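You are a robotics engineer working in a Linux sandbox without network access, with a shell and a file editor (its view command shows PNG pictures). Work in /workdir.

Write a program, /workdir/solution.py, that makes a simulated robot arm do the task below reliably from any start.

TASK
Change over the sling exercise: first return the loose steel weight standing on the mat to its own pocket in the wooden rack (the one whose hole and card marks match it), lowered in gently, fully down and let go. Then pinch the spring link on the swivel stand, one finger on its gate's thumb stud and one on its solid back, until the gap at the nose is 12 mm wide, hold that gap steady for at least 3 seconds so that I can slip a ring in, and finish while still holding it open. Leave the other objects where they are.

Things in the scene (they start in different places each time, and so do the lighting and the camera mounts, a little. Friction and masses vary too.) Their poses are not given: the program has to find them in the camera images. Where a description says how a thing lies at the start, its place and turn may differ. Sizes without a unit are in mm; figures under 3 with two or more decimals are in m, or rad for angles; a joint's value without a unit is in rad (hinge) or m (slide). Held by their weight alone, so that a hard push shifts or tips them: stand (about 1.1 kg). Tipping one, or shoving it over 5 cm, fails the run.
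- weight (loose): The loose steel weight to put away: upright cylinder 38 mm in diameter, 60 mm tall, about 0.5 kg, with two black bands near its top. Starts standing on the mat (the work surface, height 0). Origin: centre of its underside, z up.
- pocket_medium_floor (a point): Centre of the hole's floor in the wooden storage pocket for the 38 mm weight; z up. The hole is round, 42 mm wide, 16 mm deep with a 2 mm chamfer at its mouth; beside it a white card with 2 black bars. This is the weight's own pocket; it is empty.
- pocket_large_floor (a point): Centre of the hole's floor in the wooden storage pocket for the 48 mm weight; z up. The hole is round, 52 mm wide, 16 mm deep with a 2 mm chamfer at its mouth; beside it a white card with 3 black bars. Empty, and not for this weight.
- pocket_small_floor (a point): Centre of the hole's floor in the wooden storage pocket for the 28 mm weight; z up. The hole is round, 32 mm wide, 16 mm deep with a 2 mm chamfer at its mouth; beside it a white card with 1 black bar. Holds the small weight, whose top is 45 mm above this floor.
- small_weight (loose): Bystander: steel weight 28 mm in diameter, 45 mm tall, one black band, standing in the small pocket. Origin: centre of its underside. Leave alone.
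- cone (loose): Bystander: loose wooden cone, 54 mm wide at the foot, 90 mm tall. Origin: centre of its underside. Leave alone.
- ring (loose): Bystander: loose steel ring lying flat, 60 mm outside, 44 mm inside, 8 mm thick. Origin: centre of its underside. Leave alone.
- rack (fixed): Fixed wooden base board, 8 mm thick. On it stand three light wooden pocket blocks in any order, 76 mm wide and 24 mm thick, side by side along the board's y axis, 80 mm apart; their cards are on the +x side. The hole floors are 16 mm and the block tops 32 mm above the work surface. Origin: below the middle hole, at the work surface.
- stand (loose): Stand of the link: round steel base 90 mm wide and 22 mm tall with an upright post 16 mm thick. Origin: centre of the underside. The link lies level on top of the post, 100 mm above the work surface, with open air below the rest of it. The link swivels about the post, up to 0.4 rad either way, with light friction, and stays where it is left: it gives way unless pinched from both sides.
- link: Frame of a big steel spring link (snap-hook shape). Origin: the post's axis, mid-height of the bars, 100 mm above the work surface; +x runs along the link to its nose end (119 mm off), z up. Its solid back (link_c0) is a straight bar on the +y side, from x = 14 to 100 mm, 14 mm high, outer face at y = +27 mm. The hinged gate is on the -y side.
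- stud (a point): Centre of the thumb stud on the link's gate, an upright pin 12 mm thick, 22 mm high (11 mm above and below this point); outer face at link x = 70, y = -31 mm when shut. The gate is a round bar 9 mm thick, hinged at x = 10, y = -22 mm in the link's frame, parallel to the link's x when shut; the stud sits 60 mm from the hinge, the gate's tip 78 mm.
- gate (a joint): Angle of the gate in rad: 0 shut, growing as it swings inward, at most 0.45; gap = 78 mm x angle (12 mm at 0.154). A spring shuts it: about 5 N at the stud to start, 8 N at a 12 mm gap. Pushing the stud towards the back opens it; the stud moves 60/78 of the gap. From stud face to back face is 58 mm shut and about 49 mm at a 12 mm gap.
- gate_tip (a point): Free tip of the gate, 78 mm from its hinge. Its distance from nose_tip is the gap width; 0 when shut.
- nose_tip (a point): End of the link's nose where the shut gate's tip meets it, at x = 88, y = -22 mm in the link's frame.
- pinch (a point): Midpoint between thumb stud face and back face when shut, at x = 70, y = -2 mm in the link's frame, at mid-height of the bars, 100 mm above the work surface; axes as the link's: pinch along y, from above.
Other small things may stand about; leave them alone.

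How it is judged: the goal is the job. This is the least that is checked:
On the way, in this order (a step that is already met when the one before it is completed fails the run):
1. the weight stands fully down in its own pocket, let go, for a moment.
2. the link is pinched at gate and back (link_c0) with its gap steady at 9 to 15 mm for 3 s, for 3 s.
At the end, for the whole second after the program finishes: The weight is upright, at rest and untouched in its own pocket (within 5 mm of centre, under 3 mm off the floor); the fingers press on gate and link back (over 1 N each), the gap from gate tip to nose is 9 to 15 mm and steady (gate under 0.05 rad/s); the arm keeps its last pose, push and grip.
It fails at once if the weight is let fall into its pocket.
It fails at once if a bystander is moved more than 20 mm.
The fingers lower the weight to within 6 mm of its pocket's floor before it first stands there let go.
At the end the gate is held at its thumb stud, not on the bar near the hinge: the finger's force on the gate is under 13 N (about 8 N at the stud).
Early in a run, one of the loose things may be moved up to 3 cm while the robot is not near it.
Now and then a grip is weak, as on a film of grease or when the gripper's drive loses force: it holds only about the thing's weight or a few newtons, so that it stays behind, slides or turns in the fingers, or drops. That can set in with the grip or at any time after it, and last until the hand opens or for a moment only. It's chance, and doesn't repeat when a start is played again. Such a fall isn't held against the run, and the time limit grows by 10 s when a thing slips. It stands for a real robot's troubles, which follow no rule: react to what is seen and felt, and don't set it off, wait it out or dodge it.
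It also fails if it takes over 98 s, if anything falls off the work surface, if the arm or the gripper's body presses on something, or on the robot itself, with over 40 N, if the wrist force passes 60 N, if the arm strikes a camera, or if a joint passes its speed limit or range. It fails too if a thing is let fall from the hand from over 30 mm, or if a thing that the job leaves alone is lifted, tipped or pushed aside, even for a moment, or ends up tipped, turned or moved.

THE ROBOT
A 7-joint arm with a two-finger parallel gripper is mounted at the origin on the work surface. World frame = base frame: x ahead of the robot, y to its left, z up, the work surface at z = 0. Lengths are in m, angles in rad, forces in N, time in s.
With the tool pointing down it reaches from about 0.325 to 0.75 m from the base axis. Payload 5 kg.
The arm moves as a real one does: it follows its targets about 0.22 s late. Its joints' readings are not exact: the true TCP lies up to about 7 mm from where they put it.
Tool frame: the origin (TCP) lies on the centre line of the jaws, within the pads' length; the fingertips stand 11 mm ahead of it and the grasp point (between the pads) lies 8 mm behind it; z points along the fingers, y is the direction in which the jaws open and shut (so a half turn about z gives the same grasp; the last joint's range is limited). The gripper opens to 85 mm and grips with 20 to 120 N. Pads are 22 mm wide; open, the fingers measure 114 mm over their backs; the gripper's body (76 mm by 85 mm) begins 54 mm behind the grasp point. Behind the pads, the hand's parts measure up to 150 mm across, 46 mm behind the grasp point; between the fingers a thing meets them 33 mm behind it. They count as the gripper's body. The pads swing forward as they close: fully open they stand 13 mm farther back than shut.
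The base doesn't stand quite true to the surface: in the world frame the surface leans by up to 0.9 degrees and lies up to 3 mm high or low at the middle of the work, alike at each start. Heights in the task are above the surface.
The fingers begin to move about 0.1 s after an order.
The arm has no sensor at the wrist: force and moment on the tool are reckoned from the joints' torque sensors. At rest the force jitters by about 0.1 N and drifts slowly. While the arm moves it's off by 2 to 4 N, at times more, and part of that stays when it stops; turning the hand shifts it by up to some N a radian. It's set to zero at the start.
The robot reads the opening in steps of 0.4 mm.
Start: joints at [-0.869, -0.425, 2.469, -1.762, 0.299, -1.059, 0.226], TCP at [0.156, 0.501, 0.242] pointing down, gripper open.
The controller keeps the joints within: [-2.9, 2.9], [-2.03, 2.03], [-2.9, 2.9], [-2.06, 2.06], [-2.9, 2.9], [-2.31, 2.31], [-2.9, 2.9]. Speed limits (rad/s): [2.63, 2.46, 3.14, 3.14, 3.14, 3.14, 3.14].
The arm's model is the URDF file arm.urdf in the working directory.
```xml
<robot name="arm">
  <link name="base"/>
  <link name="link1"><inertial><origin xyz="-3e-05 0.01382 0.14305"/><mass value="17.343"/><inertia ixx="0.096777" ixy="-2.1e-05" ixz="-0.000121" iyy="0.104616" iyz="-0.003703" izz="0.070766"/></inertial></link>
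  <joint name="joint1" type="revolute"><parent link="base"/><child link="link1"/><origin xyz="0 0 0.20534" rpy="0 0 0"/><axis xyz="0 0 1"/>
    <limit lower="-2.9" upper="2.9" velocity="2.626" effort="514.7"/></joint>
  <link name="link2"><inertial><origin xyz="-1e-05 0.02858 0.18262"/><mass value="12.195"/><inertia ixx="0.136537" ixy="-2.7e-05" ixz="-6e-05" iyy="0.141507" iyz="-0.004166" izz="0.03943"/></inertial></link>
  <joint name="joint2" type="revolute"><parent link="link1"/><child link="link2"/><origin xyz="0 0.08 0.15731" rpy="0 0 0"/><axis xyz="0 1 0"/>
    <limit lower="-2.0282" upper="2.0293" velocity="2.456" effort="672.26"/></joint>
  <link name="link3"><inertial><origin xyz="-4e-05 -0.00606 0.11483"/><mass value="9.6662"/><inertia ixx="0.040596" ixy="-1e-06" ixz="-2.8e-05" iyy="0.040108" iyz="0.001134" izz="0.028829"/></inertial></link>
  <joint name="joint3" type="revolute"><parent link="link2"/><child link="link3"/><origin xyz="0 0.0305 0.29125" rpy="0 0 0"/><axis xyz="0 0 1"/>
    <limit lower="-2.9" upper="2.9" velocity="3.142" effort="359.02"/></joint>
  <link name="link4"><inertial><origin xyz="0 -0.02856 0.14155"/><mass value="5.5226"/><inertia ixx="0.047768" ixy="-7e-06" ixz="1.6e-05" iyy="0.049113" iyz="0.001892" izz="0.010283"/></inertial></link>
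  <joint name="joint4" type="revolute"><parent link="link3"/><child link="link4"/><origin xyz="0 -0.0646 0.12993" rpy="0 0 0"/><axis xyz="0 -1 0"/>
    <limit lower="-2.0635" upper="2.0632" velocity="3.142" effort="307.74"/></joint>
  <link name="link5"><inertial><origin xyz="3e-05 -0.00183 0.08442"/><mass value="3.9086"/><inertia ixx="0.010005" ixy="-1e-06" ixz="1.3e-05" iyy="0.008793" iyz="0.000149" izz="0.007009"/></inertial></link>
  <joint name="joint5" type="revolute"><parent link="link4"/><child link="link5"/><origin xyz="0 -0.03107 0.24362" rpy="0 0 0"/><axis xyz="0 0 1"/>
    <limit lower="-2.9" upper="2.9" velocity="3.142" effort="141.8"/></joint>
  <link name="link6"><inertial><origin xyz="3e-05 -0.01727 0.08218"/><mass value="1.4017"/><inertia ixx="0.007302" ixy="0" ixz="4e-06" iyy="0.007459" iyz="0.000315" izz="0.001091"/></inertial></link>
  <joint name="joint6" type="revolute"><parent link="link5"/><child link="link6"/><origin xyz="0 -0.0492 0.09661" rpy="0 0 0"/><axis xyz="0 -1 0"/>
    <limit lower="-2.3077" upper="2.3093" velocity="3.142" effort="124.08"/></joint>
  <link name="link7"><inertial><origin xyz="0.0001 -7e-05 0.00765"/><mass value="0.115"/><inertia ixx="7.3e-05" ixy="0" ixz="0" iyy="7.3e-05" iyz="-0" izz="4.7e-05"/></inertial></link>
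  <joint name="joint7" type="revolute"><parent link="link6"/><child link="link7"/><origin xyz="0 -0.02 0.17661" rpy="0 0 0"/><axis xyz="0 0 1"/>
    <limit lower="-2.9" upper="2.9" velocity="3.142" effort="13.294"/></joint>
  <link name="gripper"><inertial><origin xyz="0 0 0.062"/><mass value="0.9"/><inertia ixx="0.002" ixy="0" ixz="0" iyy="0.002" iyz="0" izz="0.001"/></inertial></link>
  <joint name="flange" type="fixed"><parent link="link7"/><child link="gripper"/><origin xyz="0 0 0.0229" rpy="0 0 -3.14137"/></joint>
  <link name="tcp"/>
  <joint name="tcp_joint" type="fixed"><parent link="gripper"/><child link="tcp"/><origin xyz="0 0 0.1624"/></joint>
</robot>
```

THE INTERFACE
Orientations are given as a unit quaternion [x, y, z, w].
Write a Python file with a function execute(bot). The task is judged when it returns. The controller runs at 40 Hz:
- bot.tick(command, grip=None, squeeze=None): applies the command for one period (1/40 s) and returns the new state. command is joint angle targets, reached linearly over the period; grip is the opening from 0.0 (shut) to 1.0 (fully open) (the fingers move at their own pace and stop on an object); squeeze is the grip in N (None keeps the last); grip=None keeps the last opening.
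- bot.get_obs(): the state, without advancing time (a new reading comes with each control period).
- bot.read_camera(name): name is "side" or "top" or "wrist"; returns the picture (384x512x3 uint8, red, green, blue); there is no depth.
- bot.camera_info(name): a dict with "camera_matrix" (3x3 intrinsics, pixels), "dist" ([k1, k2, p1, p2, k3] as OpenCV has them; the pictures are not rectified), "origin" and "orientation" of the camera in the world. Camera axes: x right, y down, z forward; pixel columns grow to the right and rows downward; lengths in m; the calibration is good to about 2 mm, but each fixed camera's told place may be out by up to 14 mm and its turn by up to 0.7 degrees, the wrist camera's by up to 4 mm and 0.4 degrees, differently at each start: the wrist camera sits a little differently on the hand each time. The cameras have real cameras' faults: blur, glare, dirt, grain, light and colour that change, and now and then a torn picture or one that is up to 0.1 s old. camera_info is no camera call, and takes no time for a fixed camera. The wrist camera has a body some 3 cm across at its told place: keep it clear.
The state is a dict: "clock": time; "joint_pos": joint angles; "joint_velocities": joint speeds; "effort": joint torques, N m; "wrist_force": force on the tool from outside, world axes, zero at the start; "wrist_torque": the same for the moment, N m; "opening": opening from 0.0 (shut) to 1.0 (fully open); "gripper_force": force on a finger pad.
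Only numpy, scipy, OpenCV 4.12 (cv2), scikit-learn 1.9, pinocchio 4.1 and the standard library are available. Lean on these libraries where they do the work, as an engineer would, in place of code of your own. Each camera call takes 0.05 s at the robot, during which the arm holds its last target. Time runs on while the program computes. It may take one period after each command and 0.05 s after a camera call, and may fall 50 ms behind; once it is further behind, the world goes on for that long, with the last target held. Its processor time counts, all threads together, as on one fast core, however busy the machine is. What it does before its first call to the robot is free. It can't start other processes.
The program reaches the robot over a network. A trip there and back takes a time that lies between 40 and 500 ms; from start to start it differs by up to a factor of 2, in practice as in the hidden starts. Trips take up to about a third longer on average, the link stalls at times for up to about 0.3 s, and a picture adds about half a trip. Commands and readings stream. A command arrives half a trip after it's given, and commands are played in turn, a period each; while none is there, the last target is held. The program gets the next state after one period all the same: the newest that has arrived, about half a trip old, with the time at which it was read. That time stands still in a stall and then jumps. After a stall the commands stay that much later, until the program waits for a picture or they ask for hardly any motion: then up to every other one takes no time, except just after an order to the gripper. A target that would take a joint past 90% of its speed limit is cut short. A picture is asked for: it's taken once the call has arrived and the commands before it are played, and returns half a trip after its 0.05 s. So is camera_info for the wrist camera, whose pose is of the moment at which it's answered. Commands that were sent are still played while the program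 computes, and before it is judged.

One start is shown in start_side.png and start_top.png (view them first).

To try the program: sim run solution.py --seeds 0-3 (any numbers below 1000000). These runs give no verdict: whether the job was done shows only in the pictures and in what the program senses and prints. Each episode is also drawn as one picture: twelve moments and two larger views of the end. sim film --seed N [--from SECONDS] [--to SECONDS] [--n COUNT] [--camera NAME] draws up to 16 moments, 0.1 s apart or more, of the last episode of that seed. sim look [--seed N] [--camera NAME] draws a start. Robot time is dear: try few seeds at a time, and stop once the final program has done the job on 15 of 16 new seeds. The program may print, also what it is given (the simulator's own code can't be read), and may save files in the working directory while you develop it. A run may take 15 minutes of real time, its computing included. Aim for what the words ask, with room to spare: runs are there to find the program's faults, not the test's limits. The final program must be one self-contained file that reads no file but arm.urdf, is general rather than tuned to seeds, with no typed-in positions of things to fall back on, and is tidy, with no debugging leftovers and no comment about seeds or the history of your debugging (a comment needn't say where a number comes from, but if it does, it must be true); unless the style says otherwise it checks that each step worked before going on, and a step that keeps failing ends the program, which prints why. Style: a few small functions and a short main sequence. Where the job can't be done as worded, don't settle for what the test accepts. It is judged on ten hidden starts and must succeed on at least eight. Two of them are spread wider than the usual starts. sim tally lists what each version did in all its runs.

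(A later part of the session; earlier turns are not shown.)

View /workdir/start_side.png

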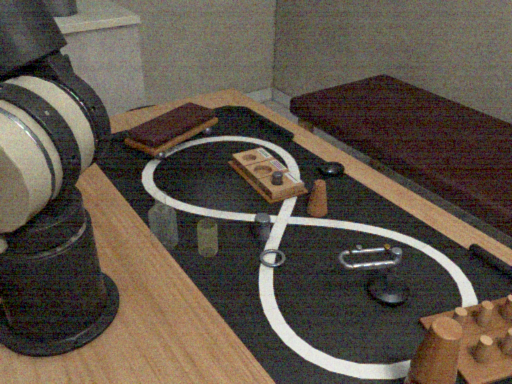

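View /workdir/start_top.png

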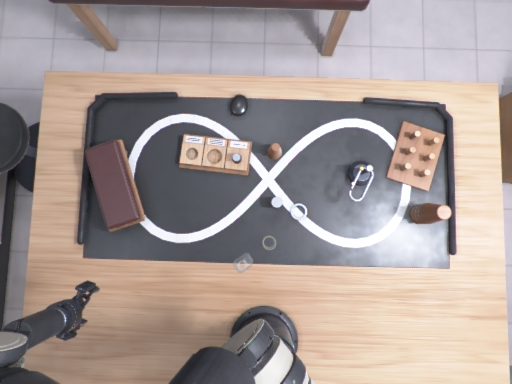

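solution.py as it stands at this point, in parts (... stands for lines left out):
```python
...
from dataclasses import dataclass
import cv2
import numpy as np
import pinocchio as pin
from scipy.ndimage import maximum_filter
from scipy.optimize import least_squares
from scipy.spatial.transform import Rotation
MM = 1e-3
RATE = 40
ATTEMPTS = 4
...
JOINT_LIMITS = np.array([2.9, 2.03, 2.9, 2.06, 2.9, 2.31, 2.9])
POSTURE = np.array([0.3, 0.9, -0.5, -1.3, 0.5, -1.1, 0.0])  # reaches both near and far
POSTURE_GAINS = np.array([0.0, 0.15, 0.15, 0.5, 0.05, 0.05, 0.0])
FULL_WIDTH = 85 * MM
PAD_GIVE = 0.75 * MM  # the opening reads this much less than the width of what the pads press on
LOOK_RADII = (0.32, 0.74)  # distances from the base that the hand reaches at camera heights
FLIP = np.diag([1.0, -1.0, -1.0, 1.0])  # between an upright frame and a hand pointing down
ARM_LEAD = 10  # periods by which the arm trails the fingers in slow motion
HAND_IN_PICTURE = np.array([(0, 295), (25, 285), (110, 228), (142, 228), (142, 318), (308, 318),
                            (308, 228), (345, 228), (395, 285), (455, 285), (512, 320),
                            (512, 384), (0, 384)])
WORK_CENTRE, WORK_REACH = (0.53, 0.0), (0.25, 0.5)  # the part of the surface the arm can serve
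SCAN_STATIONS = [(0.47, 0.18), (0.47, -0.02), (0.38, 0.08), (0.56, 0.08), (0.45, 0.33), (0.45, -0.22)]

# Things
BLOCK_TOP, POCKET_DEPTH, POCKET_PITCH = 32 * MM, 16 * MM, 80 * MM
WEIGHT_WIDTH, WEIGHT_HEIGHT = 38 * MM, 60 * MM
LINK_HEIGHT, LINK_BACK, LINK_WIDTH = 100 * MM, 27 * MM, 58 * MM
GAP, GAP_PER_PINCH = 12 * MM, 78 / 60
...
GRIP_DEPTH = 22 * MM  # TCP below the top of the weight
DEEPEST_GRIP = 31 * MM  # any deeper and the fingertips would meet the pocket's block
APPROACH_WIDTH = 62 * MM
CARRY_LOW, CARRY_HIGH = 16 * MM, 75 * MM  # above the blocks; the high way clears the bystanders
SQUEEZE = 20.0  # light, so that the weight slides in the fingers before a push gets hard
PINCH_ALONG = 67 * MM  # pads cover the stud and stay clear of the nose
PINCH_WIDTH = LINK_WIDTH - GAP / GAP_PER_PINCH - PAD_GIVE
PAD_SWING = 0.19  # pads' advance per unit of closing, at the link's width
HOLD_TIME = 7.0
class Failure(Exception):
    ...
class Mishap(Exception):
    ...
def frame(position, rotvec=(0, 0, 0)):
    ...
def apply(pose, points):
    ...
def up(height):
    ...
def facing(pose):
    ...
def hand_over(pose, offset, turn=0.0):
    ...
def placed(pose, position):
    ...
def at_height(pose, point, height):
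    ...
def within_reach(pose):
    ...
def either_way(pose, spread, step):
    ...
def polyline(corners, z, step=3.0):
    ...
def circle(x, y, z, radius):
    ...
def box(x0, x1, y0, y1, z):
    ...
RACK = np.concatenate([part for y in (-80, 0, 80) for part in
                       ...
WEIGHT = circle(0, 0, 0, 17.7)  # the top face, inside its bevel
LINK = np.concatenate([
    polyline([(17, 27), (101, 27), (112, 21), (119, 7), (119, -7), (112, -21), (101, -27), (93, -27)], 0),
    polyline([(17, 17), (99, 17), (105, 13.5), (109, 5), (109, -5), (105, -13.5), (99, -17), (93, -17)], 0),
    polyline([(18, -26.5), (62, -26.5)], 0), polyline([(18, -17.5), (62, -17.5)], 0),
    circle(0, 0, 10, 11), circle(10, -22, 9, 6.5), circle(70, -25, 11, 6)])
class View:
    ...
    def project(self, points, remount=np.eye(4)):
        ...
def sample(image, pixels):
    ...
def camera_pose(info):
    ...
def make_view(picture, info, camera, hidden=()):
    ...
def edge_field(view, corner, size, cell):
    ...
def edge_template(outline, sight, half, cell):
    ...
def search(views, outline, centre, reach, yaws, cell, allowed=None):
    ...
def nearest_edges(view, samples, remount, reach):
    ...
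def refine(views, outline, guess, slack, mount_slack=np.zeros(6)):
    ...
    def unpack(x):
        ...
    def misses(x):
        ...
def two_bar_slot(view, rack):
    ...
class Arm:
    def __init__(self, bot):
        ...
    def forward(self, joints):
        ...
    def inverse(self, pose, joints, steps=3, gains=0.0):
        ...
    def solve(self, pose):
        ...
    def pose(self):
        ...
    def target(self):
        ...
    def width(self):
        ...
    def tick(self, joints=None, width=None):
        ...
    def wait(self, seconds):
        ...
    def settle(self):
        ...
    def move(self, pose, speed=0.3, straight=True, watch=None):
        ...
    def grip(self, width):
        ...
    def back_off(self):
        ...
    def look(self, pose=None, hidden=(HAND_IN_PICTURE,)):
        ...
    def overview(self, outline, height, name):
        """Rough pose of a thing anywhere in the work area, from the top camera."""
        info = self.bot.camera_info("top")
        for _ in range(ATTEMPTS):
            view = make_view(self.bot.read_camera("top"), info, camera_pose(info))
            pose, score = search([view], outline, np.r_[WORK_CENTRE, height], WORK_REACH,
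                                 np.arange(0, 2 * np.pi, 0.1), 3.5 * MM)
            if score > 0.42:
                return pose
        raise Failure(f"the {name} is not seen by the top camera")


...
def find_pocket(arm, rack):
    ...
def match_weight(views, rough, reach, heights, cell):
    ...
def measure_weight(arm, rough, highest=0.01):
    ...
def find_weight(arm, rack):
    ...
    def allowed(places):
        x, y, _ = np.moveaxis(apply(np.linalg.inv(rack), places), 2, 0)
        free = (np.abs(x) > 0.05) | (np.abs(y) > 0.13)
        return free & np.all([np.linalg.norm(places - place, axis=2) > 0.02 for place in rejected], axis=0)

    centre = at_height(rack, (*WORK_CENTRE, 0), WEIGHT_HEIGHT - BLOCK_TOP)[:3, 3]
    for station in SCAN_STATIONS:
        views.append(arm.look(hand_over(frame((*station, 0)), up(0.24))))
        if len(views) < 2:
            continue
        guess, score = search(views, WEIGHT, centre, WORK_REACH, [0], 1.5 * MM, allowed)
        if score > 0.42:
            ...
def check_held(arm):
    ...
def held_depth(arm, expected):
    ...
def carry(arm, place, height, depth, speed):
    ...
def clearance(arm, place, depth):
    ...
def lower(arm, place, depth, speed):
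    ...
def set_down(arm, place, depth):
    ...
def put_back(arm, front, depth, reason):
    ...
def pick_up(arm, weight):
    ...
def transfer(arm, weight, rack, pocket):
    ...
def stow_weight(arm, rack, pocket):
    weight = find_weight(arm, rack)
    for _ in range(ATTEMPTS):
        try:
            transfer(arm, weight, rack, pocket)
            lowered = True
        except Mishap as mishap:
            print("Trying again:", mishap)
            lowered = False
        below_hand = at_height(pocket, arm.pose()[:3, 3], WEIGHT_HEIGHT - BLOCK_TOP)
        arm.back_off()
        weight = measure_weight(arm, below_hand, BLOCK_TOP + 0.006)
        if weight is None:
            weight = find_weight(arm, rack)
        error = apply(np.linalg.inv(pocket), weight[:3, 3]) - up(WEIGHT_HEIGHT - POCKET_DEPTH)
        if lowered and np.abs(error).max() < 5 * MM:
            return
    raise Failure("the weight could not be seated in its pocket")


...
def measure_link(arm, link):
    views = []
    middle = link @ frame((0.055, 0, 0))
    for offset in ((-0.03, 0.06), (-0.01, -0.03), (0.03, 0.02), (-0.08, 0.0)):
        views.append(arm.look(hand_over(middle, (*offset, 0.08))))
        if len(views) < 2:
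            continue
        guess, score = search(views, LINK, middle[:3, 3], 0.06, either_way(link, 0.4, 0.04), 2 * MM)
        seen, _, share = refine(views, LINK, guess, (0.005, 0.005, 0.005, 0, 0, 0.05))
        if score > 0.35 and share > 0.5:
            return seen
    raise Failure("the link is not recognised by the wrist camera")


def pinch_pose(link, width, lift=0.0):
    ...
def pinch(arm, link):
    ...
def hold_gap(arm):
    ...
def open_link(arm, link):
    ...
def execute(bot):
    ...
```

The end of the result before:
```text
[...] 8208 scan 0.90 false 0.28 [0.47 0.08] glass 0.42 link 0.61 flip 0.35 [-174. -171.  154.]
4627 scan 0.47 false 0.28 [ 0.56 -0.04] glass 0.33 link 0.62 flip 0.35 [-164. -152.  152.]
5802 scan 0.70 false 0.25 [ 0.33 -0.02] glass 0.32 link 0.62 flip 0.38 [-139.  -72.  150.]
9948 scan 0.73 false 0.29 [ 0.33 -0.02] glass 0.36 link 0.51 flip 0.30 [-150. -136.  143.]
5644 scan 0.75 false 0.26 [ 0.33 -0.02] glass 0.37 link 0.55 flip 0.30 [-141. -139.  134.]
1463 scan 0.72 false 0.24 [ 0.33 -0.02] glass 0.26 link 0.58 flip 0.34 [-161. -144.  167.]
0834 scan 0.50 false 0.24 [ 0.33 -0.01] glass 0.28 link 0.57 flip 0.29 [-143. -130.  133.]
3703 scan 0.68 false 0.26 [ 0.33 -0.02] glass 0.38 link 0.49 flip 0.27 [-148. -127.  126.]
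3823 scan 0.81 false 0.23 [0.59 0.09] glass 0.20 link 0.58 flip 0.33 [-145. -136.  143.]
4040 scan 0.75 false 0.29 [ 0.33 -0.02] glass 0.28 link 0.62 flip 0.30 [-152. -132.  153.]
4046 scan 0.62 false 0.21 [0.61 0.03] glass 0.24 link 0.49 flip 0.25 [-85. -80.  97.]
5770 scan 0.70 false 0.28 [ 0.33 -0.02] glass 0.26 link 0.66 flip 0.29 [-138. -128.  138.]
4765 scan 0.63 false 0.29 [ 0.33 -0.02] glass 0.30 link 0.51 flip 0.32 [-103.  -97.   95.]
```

```bash
cd /workdir; python3 - <<'E'
s=open('solution.py').read()
s=s.replace("SCAN_STATIONS = [(0.47, 0.18), (0.47, -0.02), (0.38, 0.08), (0.56, 0.08), (0.45, 0.33), (0.45, -0.22)]",
"SCAN_STATIONS = [(0.47, 0.18), (0.47, 0.0), (0.39, 0.1), (0.39, 0.27), (0.39, -0.1), (0.56, 0.1), (0.5, -0.2)]")
s=s.replace("if score > 0.42:\n                return pose","if score > 0.38:\n                return pose").replace("score > 0.35 and share > 0.5","score > 0.35 and share > 0.4")
s=s.replace('''        if lowered and np.abs(error).max() < 5 * MM:
''','''        if lowered and np.abs(error).max() < 6 * MM:
            print(f"The weight stands in its pocket, {np.linalg.norm(error[:2]) / MM:.1f} mm off centre")
''')
open('solution.py','w').write(s)
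E
python3 - <<'E'
import sys,pickle,glob;sys.path.insert(0,'/workdir')
from solution import *
p,i,c,t,o=pickle.load(open('/workdir/data/r6799914046.pkl','rb'))['views'][6]
M=frame((.0747,.0159,-.1312),Rotation.from_matrix([[0,-.9573,-.2892],[1,0,0],[0,-.2892,.9573]]).as_rotvec())
V=[make_view(p,i,hand_over(frame((*s,0)),up(.24))@M,[HAND_IN_PICTURE]) for s in SCAN_STATIONS]
for x in np.arange(.62,.3,-.03):
    row=''
    for y in np.arange(.38,-.25,-.03):
        v=[sample(w.clear,w.project(WEIGHT[None,:,0]+(x,y,.06))).mean()>.9 for w in V];cs=np.cumsum(v)
        row+=' %s/%d'%(np.argmax(cs>=2)+1 if cs[-1]>=2 else '-',cs[-1])
    print('%.2f'%x,row)
E
cat solution.py; awk 'length>110' solution.py
```

```text
0.62  -/0 -/0 -/0 -/1 -/1 -/1 -/1 -/1 -/1 -/1 -/1 -/1 -/1 7/2 7/2 7/2 7/2 7/2 -/1 -/1 -/1
0.59  -/0 -/1 -/1 6/2 6/2 6/2 6/2 2/3 2/3 2/3 2/3 2/3 2/3 2/4 2/4 6/3 6/3 6/3 7/2 7/2 7/2
0.56  -/1 -/1 6/2 6/2 6/2 6/2 2/3 2/3 2/3 2/3 2/3 2/3 2/3 2/4 2/4 6/3 6/3 6/3 7/2 7/2 7/2
0.53  -/1 -/1 6/2 6/2 6/2 6/2 2/3 2/3 2/3 2/3 2/3 2/3 2/3 2/4 2/4 6/3 6/3 6/3 6/3 7/2 7/2
0.50  4/2 4/2 4/3 3/4 3/3 3/3 2/4 2/5 2/5 2/5 2/6 2/6 2/5 2/5 2/6 3/5 3/5 5/4 5/4 5/3 5/3
0.47  4/2 4/2 4/3 3/3 3/3 3/3 2/4 2/5 2/5 2/5 2/6 2/6 2/5 2/5 2/5 2/6 3/5 3/5 5/4 5/3 5/3
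0.44  4/2 4/2 4/2 3/3 3/3 2/4 2/4 2/5 2/5 2/6 2/6 2/6 2/5 2/5 2/4 2/4 3/3 3/4 5/4 5/3 5/3
0.41  4/2 4/2 -/1 4/2 3/3 2/4 2/4 2/5 3/4 4/4 3/5 3/5 2/6 2/4 2/4 3/3 5/2 5/3 5/3 5/3 5/3
0.38  -/1 -/1 4/2 4/2 3/3 2/4 3/3 3/3 3/3 4/3 3/4 3/4 2/5 2/4 2/4 3/3 5/2 5/3 5/3 5/3 5/3
0.35  -/1 -/1 4/2 4/2 3/3 3/3 3/3 3/3 3/3 4/3 3/4 3/4 3/4 3/3 3/3 3/3 3/3 5/3 5/3 7/2 7/2
0.32  -/0 -/1 4/2 4/2 4/2 4/2 -/1 3/2 3/3 4/3 3/3 3/3 4/2 5/2 5/2 5/2 5/2 5/2 -/1 -/0 -/0
"""Put the loose weight back in its pocket, then pinch the spring link open and hold it.

Things are found by matching their outlines to the edges in the pictures: roughly with the top
camera, then closely with the wrist camera, whose mount is calibrated on the rack.
"""
from dataclasses import dataclass

import cv2
import numpy as np
import pinocchio as pin
from scipy.ndimage import maximum_filter
from scipy.optimize import least_squares
from scipy.spatial.transform import Rotation

MM = 1e-3
RATE = 40
ATTEMPTS = 4

# Robot
JOINT_LIMITS = np.array([2.9, 2.03, 2.9, 2.06, 2.9, 2.31, 2.9])
POSTURE = np.array([0.3, 0.9, -0.5, -1.3, 0.5, -1.1, 0.0])  # reaches both near and far
POSTURE_GAINS = np.array([0.0, 0.15, 0.15, 0.5, 0.05, 0.05, 0.0])
FULL_WIDTH = 85 * MM
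PAD_GIVE = 0.75 * MM  # the opening reads this much less than the width of what the pads press on
LOOK_RADII = (0.32, 0.74)  # distances from the base that the hand reaches at camera heights
FLIP = np.diag([1.0, -1.0, -1.0, 1.0])  # between an upright frame and a hand pointing down
ARM_LEAD = 10  # periods by which the arm trails the fingers in slow motion
HAND_IN_PICTURE = np.array([(0, 295), (25, 285), (110, 228), (142, 228), (142, 318), (308, 318),
                            (308, 228), (345, 228), (395, 285), (455, 285), (512, 320),
                            (512, 384), (0, 384)])
WORK_CENTRE, WORK_REACH = (0.53, 0.0), (0.25, 0.5)  # the part of the surface the arm can serve
SCAN_STATIONS = [(0.47, 0.18), (0.47, 0.0), (0.39, 0.1), (0.39, 0.27), (0.39, -0.1), (0.56, 0.1), (0.5, -0.2)]

# Things
BLOCK_TOP, POCKET_DEPTH, POCKET_PITCH = 32 * MM, 16 * MM, 80 * MM
WEIGHT_WIDTH, WEIGHT_HEIGHT = 38 * MM, 60 * MM
LINK_HEIGHT, LINK_BACK, LINK_WIDTH = 100 * MM, 27 * MM, 58 * MM
GAP, GAP_PER_PINCH = 12 * MM, 78 / 60

# Handling
GRIP_DEPTH = 22 * MM  # TCP below the top of the weight
DEEPEST_GRIP = 31 * MM  # any deeper and the fingertips would meet the pocket's block
APPROACH_WIDTH = 62 * MM
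CARRY_LOW, CARRY_HIGH = 16 * MM, 75 * MM  # above the blocks; the high way clears the bystanders
SQUEEZE = 20.0  # light, so that the weight slides in the fingers before a push gets hard
PINCH_ALONG = 67 * MM  # pads cover the stud and stay clear of the nose
PINCH_WIDTH = LINK_WIDTH - GAP / GAP_PER_PINCH - PAD_GIVE
PAD_SWING = 0.19  # pads' advance per unit of closing, at the link's width
HOLD_TIME = 7.0


class Failure(Exception):
    """A step that cannot be completed."""


class Mishap(Exception):
    """A step that went wrong and is worth another try."""


# ---------------------------------------------------------------- geometry and outlines

def frame(position, rotvec=(0, 0, 0)):
    pose = np.eye(4)
    pose[:3, :3] = cv2.Rodrigues(np.array(rotvec, float))[0]
    pose[:3, 3] = position
    return pose


def apply(pose, points):
    return np.asarray(points) @ pose[:3, :3].T + pose[:3, 3]


def up(height):
    return np.array([0.0, 0.0, height])


def facing(pose):
    """The pose, given half a turn if need be so that its x axis points away from the robot."""
    return pose if pose[0, 0] > 0 else pose @ frame(up(0), up(np.pi))


def hand_over(pose, offset, turn=0.0):
    """Hand pointing down at an offset from the pose, jaws along its y axis, camera on the far side."""
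    return facing(pose) @ frame(offset, up(turn)) @ FLIP


def placed(pose, position):
    """The pose's orientation at another position."""
    return frame(position - pose[:3, 3]) @ pose


def at_height(pose, point, height):
    """The pose moved to the point, but at a height above its own xy plane."""
    return pose @ frame((*apply(np.linalg.inv(pose), point)[:2], height))


def within_reach(pose):
    radius = np.linalg.norm(pose[:2, 3])
    return placed(pose, np.r_[pose[:2, 3] * np.clip(radius, *LOOK_RADII) / radius, pose[2, 3]])


def either_way(pose, spread, step):
    """Yaws near that of the pose and near its opposite."""
    yaw = np.arctan2(pose[1, 0], pose[0, 0])
    return np.add.outer((yaw, yaw + np.pi), np.arange(-spread, spread + step / 2, step)).ravel()


def polyline(corners, z, step=3.0):
    """Edge samples, each a point and a second one along the edge, of a level line given in mm."""
    samples = []
    for a, b in zip(corners[:-1], corners[1:]):
        a, b = np.array([*a, z], float), np.array([*b, z], float)
        length = np.linalg.norm(b - a)
        count = max(1, round(length / step))
        points = a + np.outer((np.arange(count) + 0.5) / count, b - a)
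        samples.append(np.stack([points, points + (b - a) / length], axis=1))
    return np.concatenate(samples) * MM


def circle(x, y, z, radius):
    angles = np.linspace(0, 2 * np.pi, round(np.pi * radius) + 1)
    return polyline(np.c_[x + radius * np.cos(angles), y + radius * np.sin(angles)], z)


def box(x0, x1, y0, y1, z):
    return polyline([(x0, y0), (x1, y0), (x1, y1), (x0, y1), (x0, y0)], z, step=5.0)


# Origins: the middle hole's mouth, the centre of the weight's top, and the link's own origin.
RACK = np.concatenate([part for y in (-80, 0, 80) for part in
                       (box(-38, 64, y - 38, y + 38, 0), box(40, 62, y - 30, y + 30, 0.5))])
WEIGHT = circle(0, 0, 0, 17.7)  # the top face, inside its bevel
LINK = np.concatenate([
    polyline([(17, 27), (101, 27), (112, 21), (119, 7), (119, -7), (112, -21), (101, -27), (93, -27)], 0),
    polyline([(17, 17), (99, 17), (105, 13.5), (109, 5), (109, -5), (105, -13.5), (99, -17), (93, -17)], 0),
    polyline([(18, -26.5), (62, -26.5)], 0), polyline([(18, -17.5), (62, -17.5)], 0),
    circle(0, 0, 10, 11), circle(10, -22, 9, 6.5), circle(70, -25, 11, 6)])


# ---------------------------------------------------------------- vision

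@dataclass
class View:
    image: np.ndarray  # undistorted
    clear: np.ndarray  # 1 where the scene is not hidden
    matrix: np.ndarray
    camera: np.ndarray  # pose in the world

    def project(self, points, remount=np.eye(4)):
        rays = apply(np.linalg.inv(self.camera @ remount), points) @ self.matrix.T
        return rays[..., :2] / rays[..., 2:]


def sample(image, pixels):
    return cv2.remap(image, pixels.astype(np.float32), None, cv2.INTER_CUBIC)


def camera_pose(info):
    return frame(info["origin"], Rotation.from_quat(info["orientation"]).as_rotvec())


def make_view(picture, info, camera, hidden=()):
    clear = np.pad(np.ones(np.subtract(picture.shape[:2], 8), np.uint8), 4)
    for polygon in hidden:
        cv2.fillPoly(clear, [polygon], 0)
    matrix = np.array(info["camera_matrix"])
    image = cv2.undistort(picture, matrix, np.array(info["dist"])).astype(np.float32)
    return View(cv2.GaussianBlur(image, (0, 0), 0.7), clear, matrix, camera)


def edge_field(view, corner, size, cell):
    """Edge directions (cos and sin of twice the angle) on a level grid."""
    plane = np.c_[[cell, 0, 0, 0], [0, cell, 0, 0], [*corner, 1]]
    warp = view.matrix @ (np.linalg.inv(view.camera) @ plane)[:3]
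    flat, clear = (cv2.warpPerspective(image, warp, size, flags=cv2.INTER_LINEAR | cv2.WARP_INVERSE_MAP)
                   for image in (view.image, view.clear))
    gx, gy = (cv2.Sobel(flat, cv2.CV_32F, *order, scale=1 / 8) for order in ((1, 0), (0, 1)))
    xx, yy, xy = (cv2.transform(term, np.ones((1, 3)) / 3) for term in (gx * gx, gy * gy, gx * gy))
    gain = cv2.erode(clear, None) / (xx + yy + 25)
    return cv2.GaussianBlur(np.dstack([(xx - yy) * gain, 2 * xy * gain]), (0, 0), 0.7)


def edge_template(outline, sight, half, cell):
    """The outline as it falls on a level grid along the line of sight, coded as in edge_field."""
    flat = outline[..., :2] - outline[..., 2:] * sight[:2] / sight[2]
    angle = 2 * np.arctan2(*(flat[:, 1] - flat[:, 0]).T[::-1])
    col, row = np.round(flat[:, 0] / cell).astype(int).T + half
    template = np.zeros((2 * half + 1, 2 * half + 1, 2), np.float32)
    np.add.at(template, (row, col), -np.c_[np.cos(angle), np.sin(angle)] / len(angle))
    return template


def search(views, outline, centre, reach, yaws, cell, allowed=None):
    """Level pose with the outline's middle within reach of centre that fits best, and its score.

    Of several views the second best counts: two must agree, and glare may spoil the others.
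    """
    middle = outline[:, 0].mean(axis=0) * (1, 1, 0)
    half = int(1.2 * np.linalg.norm(outline[:, 0] - middle, axis=1).max() / cell) + 2
    span = np.round(np.broadcast_to(reach, 2) / cell).astype(int)
    turned = [apply(frame(up(0), up(yaw)), outline - middle) for yaw in yaws]
    maps = []
    for view in views:
        field = edge_field(view, centre - np.r_[span + half, 0] * cell, 2 * (span + half) + 1, cell)
        templates = [edge_template(shape, centre - view.camera[:3, 3], half, cell) for shape in turned]
        maps.append([cv2.matchTemplate(field, template, cv2.TM_CCORR) for template in templates])
    widened = maximum_filter(np.array(maps), (1, 1, 3, 3))
    scores = 0.9 * np.sort(widened, axis=0)[-2:][0] + 0.1 * np.max(maps, axis=0)
    rows, cols = np.indices(scores.shape[1:])
    places = centre + np.dstack([cols - span[0], rows - span[1], 0 * rows]) * cell
    if allowed:
        scores *= allowed(places)
    turn, row, col = np.unravel_index(scores.argmax(), scores.shape)
    return frame(places[row, col], up(yaws[turn])) @ frame(-middle), scores.max()


def nearest_edges(view, samples, remount, reach):
    """For each visible sample: index, edge normal, pixel of the edge, and whether there is one."""
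    pixels = view.project(samples, remount)
    index = np.flatnonzero(sample(view.clear, pixels[None, :, 0])[0])
    along = pixels[:, 1] - pixels[:, 0]
    normals = along[:, ::-1] * (1, -1) / np.linalg.norm(along, axis=1, keepdims=True)
    offsets = np.arange(-reach - 0.5, reach + 0.6, 0.25)
    profiles = sample(view.image, pixels[:, :1] + offsets[:, None] * normals[:, None])
    slopes = np.linalg.norm(profiles[:, 4:] - profiles[:, :-4], axis=2)
    peaks = (slopes[:, 1:-1] >= np.maximum(slopes[:, 2:], slopes[:, :-2])) * slopes[:, 1:-1]
    best = (peaks * np.exp(-(offsets[3:-3] / reach) ** 2)).argmax(axis=1)
    edges = pixels[:, 0] + offsets[3:-3][best, None] * normals
    return index, normals[index], edges[index], peaks[index, best[index]] > 6


def refine(views, outline, guess, slack, mount_slack=np.zeros(6)):
    """Fit the outline's pose, and the camera mount if it is given slack, to the nearest edges.

    A slack is the expected error in x, y, z and turn about them; zero holds a value fixed.
    Returns the pose, the correction of the mount and the share of the outline found on an edge.
    """
    slack = np.r_[slack, mount_slack]

    def unpack(x):
        change = np.zeros(12)
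        change[slack > 0] = x * slack[slack > 0]
        return guess @ frame(change[:3], change[3:6]), frame(change[6:9], change[9:])

    def misses(x):
        pose, remount = unpack(x)
        return np.concatenate([
            np.where(found, np.sum((view.project(apply(pose, outline[index, 0]), remount) - edges)
                                   * normals, axis=1), np.inf)
            for view, (index, normals, edges, found) in zip(views, matches)])

    x = np.zeros(np.count_nonzero(slack))
    for reach in (7, 4, 3, 2):
        pose, remount = unpack(x)
        matches = [nearest_edges(view, apply(pose, outline), remount, reach) for view in views]
        x = least_squares(lambda x: np.r_[np.arctan(misses(x) * 3 / reach), x], x, max_nfev=8).x
    hits = np.abs(misses(x)) < 1.2
    return *unpack(x), hits.sum() / max(len(hits), len(outline) / 2)


def two_bar_slot(view, rack):
    """Offset along the rack of the only card that is white in the middle with a bar either side."""
    slots = []
    for y in (-POCKET_PITCH, 0, POCKET_PITCH):
        points = [[(x, y + dy, 0) for dy in np.linspace(-20, 20, 11) * MM] for x in np.array([48, 51, 54]) * MM]
        near, middle, far = np.median(sample(view.image, view.project(apply(rack, points))), axis=(1, 2))
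        if middle > max(near, far):
            slots.append(y)
    return slots[0] if len(slots) == 1 else None


# ---------------------------------------------------------------- the arm

class Arm:
    def __init__(self, bot):
        self.bot = bot
        self.model = pin.buildModelFromUrdf("arm.urdf")
        self.data = self.model.createData()
        self.tcp = self.model.getFrameId("tcp")
        self.state = bot.get_obs()
        self.joints = np.array(self.state["joint_pos"])
        self.wrist_info = bot.camera_info("wrist")
        self.mount = np.linalg.inv(self.pose()) @ camera_pose(self.wrist_info)

    def forward(self, joints):
        pin.framesForwardKinematics(self.model, self.data, np.array(joints))
        return self.data.oMf[self.tcp].homogeneous.copy()

    def inverse(self, pose, joints, steps=3, gains=0.0):
        for _ in range(steps):
            jacobian = pin.computeFrameJacobian(self.model, self.data, joints, self.tcp, pin.LOCAL_WORLD_ALIGNED)
            now = self.forward(joints)
            error = np.r_[pose[:3, 3] - now[:3, 3], pin.log3(pose[:3, :3] @ now[:3, :3].T)]
            drift = gains * (POSTURE - joints)
            change = drift + np.linalg.lstsq(jacobian, error - jacobian @ drift, rcond=1e-3)[0]
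            joints = joints + change / max(1, np.abs(change).max() / 0.2)
        return joints

    def solve(self, pose):
        joints = self.inverse(pose, self.inverse(pose, POSTURE, 60, POSTURE_GAINS))
        if np.any(np.abs(joints) > JOINT_LIMITS - 0.02) or np.abs(self.forward(joints) - pose).max() > MM:
            raise Failure(f"cannot reach {pose[:3, 3].round(3)}")
        return joints

    def pose(self):
        return self.forward(self.state["joint_pos"])

    def target(self):
        return self.forward(self.joints)

    def width(self):
        return self.state["opening"] * FULL_WIDTH

    def tick(self, joints=None, width=None):
        if joints is not None:
            self.joints = joints
        opening = None if width is None else min(width / FULL_WIDTH, 1.0)
        self.state = self.bot.tick(self.joints, opening, SQUEEZE)

    def wait(self, seconds):
        for _ in range(round(seconds * RATE)):
            self.tick()

    def settle(self):
        for _ in range(RATE):
            self.tick()
            if np.abs(self.pose() - self.target()).max() < MM:
                break

    def move(self, pose, speed=0.3, straight=True, watch=None):
        """Move smoothly to the pose, calling watch(arm) on every step."""
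        first, last = self.joints, self.solve(pose)
        start = self.target()
        shift, turn = pose[:3, 3] - start[:3, 3], pin.log3(pose[:3, :3] @ start[:3, :3].T)
        seconds = 0.35 + max(np.linalg.norm(shift) / speed, np.abs(last - first).max() / 1.4)
        for share in (1 - np.cos(np.linspace(0, np.pi, round(seconds * RATE))[1:])) / 2:
            joints = first + share * (last - first)
            if straight:
                waypoint = placed(frame(up(0), share * turn) @ start, start[:3, 3] + share * shift)
                joints = self.inverse(waypoint, joints)
            self.tick(joints)
            if watch:
                watch(self)

    def grip(self, width):
        """Bring the fingers to a width at a gentle pace and let them come to rest."""
        for step in np.linspace(self.width(), width, 20):
            self.tick(width=step)
        self.wait(0.5)

    def back_off(self):
        """Let go and rise clear of whatever is between the fingers."""
        self.settle()
        self.grip(APPROACH_WIDTH)
        self.move(frame(up(0.06)) @ self.target(), speed=0.15)
        self.tick(width=FULL_WIDTH)

    def look(self, pose=None, hidden=(HAND_IN_PICTURE,)):
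        if pose is not None:
            self.move(within_reach(pose))
        self.settle()
        picture = self.bot.read_camera("wrist")
        self.state = self.bot.get_obs()
        return make_view(picture, self.wrist_info, self.pose() @ self.mount, hidden)

    def overview(self, outline, height, name):
        """Rough pose of a thing anywhere in the work area, from the top camera."""
        info = self.bot.camera_info("top")
        for _ in range(ATTEMPTS):
            view = make_view(self.bot.read_camera("top"), info, camera_pose(info))
            pose, score = search([view], outline, np.r_[WORK_CENTRE, height], WORK_REACH,
                                 np.arange(0, 2 * np.pi, 0.1), 3.5 * MM)
            if score > 0.38:
                return pose
        raise Failure(f"the {name} is not seen by the top camera")


# ---------------------------------------------------------------- the weight

def find_pocket(arm, rack):
    """Poses of the rack and of the two-bar pocket's mouth; also calibrates the wrist camera."""
    slack = (0.01, 0.01, 0.01, 0.015, 0.015, 0.05)
    for attempt in range(ATTEMPTS):
        arm.move(within_reach(hand_over(rack, (-0.02 * attempt, 0, 0.14))), straight=False)
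        view = arm.look()
        guess, _ = search([view], RACK, rack[:3, 3], 0.06, either_way(rack, 0.15, 0.025), 2 * MM)
        seen, _, share = refine([view], RACK, guess, slack)
        slot = two_bar_slot(view, seen)
        if share < 0.5 or slot is None:
            continue
        # Turning the hand about its own axis separates the mount's error from the rack's place.
        station = seen @ frame((0, slot / 2, 0))
        views = [arm.look(hand_over(station, up(0.11), turn)) for turn in (-1.1, 0, 1.1)]
        seen, remount, share = refine(views, RACK, seen, slack, (3 * MM, 3 * MM, 1 * MM, 0.004, 0.004, 0.004))
        if share > 0.5:
            arm.mount = arm.mount @ remount
            return facing(seen), facing(seen @ frame((0, slot, 0)))
    raise Failure("the pocket with two bars is not recognised")


def match_weight(views, rough, reach, heights, cell):
    """Pose of the weight's top that fits best at one of the heights above rough, and its score."""
    guess, score = max((search(views, WEIGHT, apply(rough, up(height)), reach, [0], cell)
                        for height in heights), key=lambda match: match[1])
    slack = np.r_[np.minimum(reach, 2 * MM), 2 * MM, 0, 0, 0]
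    top, _, _ = refine(views, WEIGHT, placed(rough, guess[:3, 3]), slack)
    return top, score


def measure_weight(arm, rough, highest=0.01):
    """Pose of the weight's top from close views well apart, or None if it is not there."""
    views = []
    for offset in ((-0.03, -0.06), (-0.03, 0.09), (0.04, 0.015), (-0.1, 0.015)):
        views.append(arm.look(hand_over(rough, (*offset, 0.07 + highest))))
        if len(views) >= 2:
            top, score = match_weight(views, rough, (0.055, 0.055), np.arange(-9 * MM, highest, 3 * MM), MM)
            if score > 0.55:
                return top
    return None


def find_weight(arm, rack):
    """Scan the work area for the top of the weight, then measure it."""
    views, rejected = [], []

    def allowed(places):
        x, y, _ = np.moveaxis(apply(np.linalg.inv(rack), places), 2, 0)
        free = (np.abs(x) > 0.05) | (np.abs(y) > 0.13)
        return free & np.all([np.linalg.norm(places - place, axis=2) > 0.02 for place in rejected], axis=0)

    centre = at_height(rack, (*WORK_CENTRE, 0), WEIGHT_HEIGHT - BLOCK_TOP)[:3, 3]
    for station in SCAN_STATIONS:
        views.append(arm.look(hand_over(frame((*station, 0)), up(0.24))))
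        if len(views) < 2:
            continue
        guess, score = search(views, WEIGHT, centre, WORK_REACH, [0], 1.5 * MM, allowed)
        if score > 0.42:
            weight = measure_weight(arm, placed(rack, guess[:3, 3]))
            if weight is not None:
                return weight
            rejected.append(guess[:3, 3])
    raise Failure("no upright weight is found")


def check_held(arm):
    if abs(arm.width() - WEIGHT_WIDTH) > 5 * MM:
        raise Mishap("the weight is not in the fingers")


def held_depth(arm, expected):
    """How far the top of the held weight is above the TCP; less than before if it has slid."""
    view = arm.look(hidden=())
    check_held(arm)
    hand = arm.pose() @ FLIP
    (stayed, score), (slid, slid_score) = (
        match_weight([view], hand, (0, 1.4 * MM), heights, 0.7 * MM)
        for heights in (expected + np.arange(-3, 4) * MM, np.arange(-8, 36) * MM))
    top = slid if slid_score > max(score + 0.08, 0.4) else stayed
    return apply(np.linalg.inv(hand), top[:3, 3])[2]


def carry(arm, place, height, depth, speed):
    """Bring the weight's underside to a height above the place."""
    arm.move(hand_over(place, up(height + WEIGHT_HEIGHT - depth)), speed, watch=check_held)


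def clearance(arm, place, depth):
    """Height of the held weight's underside above the place."""
    return apply(np.linalg.inv(place), arm.pose()[:3, 3])[2] + depth - WEIGHT_HEIGHT


def lower(arm, place, depth, speed):
    """Lower the weight, creeping the last of the way; returns whether something pushed back."""
    height, forces = clearance(arm, place, depth), []
    while height > min(depth - DEEPEST_GRIP, -5 * MM):
        pace = speed if height > 3 * MM else 3 * MM
        height -= pace / RATE
        arm.tick(arm.inverse(hand_over(place, up(height + WEIGHT_HEIGHT - depth)), arm.joints))
        check_held(arm)
        forces.append(arm.state["wrist_force"][2])
        if forces[-1] - np.median(forces[-RATE:]) > 5:
            arm.tick(arm.inverse(frame(up(0.1 * pace)) @ arm.pose(), arm.joints))
            return True
    return False


def set_down(arm, place, depth):
    """Returns whether the weight is both felt and seen to stand on the place."""
    for speed in (15 * MM, 6 * MM):
        touched = lower(arm, place, depth, speed)
        depth = held_depth(arm, depth)
        if touched and clearance(arm, place, depth) < 3 * MM:
            return True
    return False


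def put_back(arm, front, depth, reason):
    """Stand the weight on the mat below front, so that it can be gripped afresh."""
    mat = front @ frame(up(-BLOCK_TOP))
    carry(arm, front, CARRY_LOW, depth, 0.1)
    carry(arm, mat, 0.015, depth, 0.08)
    if not set_down(arm, mat, held_depth(arm, depth)):
        raise Failure(f"{reason}, and it could not be put back on the mat")
    raise Mishap(reason)


def pick_up(arm, weight):
    """Grip the weight near its top; returns the depth of the grip."""
    arm.tick(width=APPROACH_WIDTH)
    arm.move(hand_over(weight, up(0.03)))
    arm.move(hand_over(weight, up(-GRIP_DEPTH)), speed=0.08)
    arm.settle()
    arm.grip(WEIGHT_WIDTH - 10 * MM)
    return held_depth(arm, GRIP_DEPTH)


def transfer(arm, weight, rack, pocket):
    """Pick up the weight and lower it into the pocket, coming in from the front of the rack."""
    depth = pick_up(arm, weight)
    start = at_height(pocket, weight[:3, 3], 0)
    x, y, _ = apply(np.linalg.inv(rack), weight[:3, 3])
    front = pocket @ frame((min(x, -0.08), 0, 0))
    if np.linalg.norm(start[:3, 3] - pocket[:3, 3]) < 0.045:
        carry(arm, start, CARRY_LOW, depth, 0.05)
    else:
        height = CARRY_LOW if x < -0.075 and abs(y) < 0.15 else CARRY_HIGH
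        carry(arm, start, height, depth, 0.08)
        carry(arm, front, height, depth, 0.15)
        gripped, depth = depth, held_depth(arm, depth)
        if depth < gripped - 5 * MM:
            put_back(arm, front, depth, "the weight slid in the fingers")
    carry(arm, pocket, CARRY_LOW, depth, 0.15)
    if not set_down(arm, pocket @ frame(up(-POCKET_DEPTH)), held_depth(arm, depth)):
        depth = held_depth(arm, depth)
        carry(arm, pocket, CARRY_LOW, depth, 0.05)
        put_back(arm, front, depth, "the weight did not go into its pocket")


def stow_weight(arm, rack, pocket):
    weight = find_weight(arm, rack)
    for _ in range(ATTEMPTS):
        try:
            transfer(arm, weight, rack, pocket)
            lowered = True
        except Mishap as mishap:
            print("Trying again:", mishap)
            lowered = False
        below_hand = at_height(pocket, arm.pose()[:3, 3], WEIGHT_HEIGHT - BLOCK_TOP)
        arm.back_off()
        weight = measure_weight(arm, below_hand, BLOCK_TOP + 0.006)
        if weight is None:
            weight = find_weight(arm, rack)
        error = apply(np.linalg.inv(pocket), weight[:3, 3]) - up(WEIGHT_HEIGHT - POCKET_DEPTH)
        if lowered and np.abs(error).max() < 6 * MM:
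            print(f"The weight stands in its pocket, {np.linalg.norm(error[:2]) / MM:.1f} mm off centre")
            return
    raise Failure("the weight could not be seated in its pocket")


# ---------------------------------------------------------------- the link

def measure_link(arm, link):
    views = []
    middle = link @ frame((0.055, 0, 0))
    for offset in ((-0.03, 0.06), (-0.01, -0.03), (0.03, 0.02), (-0.08, 0.0)):
        views.append(arm.look(hand_over(middle, (*offset, 0.08))))
        if len(views) < 2:
            continue
        guess, score = search(views, LINK, middle[:3, 3], 0.06, either_way(link, 0.4, 0.04), 2 * MM)
        seen, _, share = refine(views, LINK, guess, (0.005, 0.005, 0.005, 0, 0, 0.05))
        if score > 0.35 and share > 0.4:
            return seen
    raise Failure("the link is not recognised by the wrist camera")


def pinch_pose(link, width, lift=0.0):
    """Hand pose that keeps the pad on the link's back in one place as the fingers close."""
    width = min(width, LINK_WIDTH)
    between = link @ frame((PINCH_ALONG, LINK_BACK - width / 2, -4 * MM))
    return hand_over(between, up(lift + (LINK_WIDTH - width) * PAD_SWING))


def pinch(arm, link):
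    """Close slowly on stud and back, yielding up or down so as not to lever the stand."""
    arm.move(pinch_pose(link, LINK_WIDTH, 0.04))
    arm.move(pinch_pose(link, LINK_WIDTH), speed=0.06)
    arm.grip(LINK_WIDTH + 6 * MM)
    widths = np.linspace(LINK_WIDTH + 6 * MM, PINCH_WIDTH, 2 * RATE)
    widths = np.pad(widths, (ARM_LEAD, 2 * RATE), mode="edge")
    free_force, lift = arm.state["wrist_force"][2], 0.0
    for arm_width, finger_width in zip(widths[ARM_LEAD:], widths):
        load = arm.state["wrist_force"][2] - free_force
        lift = np.clip(lift + 0.08 * MM * load / RATE, -1.5 * MM, 1.5 * MM)
        arm.tick(arm.inverse(pinch_pose(link, arm_width, lift), arm.joints), finger_width)


def hold_gap(arm):
    """Hold still, checking that the width is right and the force is that of the spring at the stud."""
    readings = []
    for _ in range(round(HOLD_TIME * RATE)):
        arm.tick()
        readings.append((arm.width(), arm.state["gripper_force"]))
        width, force = np.median(readings[-5:], axis=0)
        if abs(width - PINCH_WIDTH) > MM or not 3 < force < 12:
            raise Mishap(f"the pinch is {width / MM:.1f} mm wide at {force:.1f} N")
    gap = (LINK_WIDTH - PAD_GIVE - width) * GAP_PER_PINCH
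    print(f"Holding the link open, {gap / MM:.1f} mm by the fingers' reading, with {force:.1f} N")


def open_link(arm, link):
    for _ in range(ATTEMPTS):
        link = measure_link(arm, link)
        pinch(arm, link)
        try:
            return hold_gap(arm)
        except Mishap as mishap:
            print("Trying again:", mishap)
            arm.back_off()
    raise Failure("the link could not be held open")


def execute(bot):
    cv2.setNumThreads(1)
    arm = Arm(bot)
    try:
        rack = arm.overview(RACK, BLOCK_TOP, "rack")
        link = arm.overview(LINK, LINK_HEIGHT, "link")
        rack, pocket = find_pocket(arm, rack)
        stow_weight(arm, rack, pocket)
        open_link(arm, link)
    except Failure as failure:
        print("Stopped:", failure)
        points = [[(x, y + dy, 0) for dy in np.linspace(-20, 20, 11) * MM] for x in np.array([48, 51, 54]) * MM]
            jacobian = pin.computeFrameJacobian(self.model, self.data, joints, self.tcp, pin.LOCAL_WORLD_ALIGNED)
```

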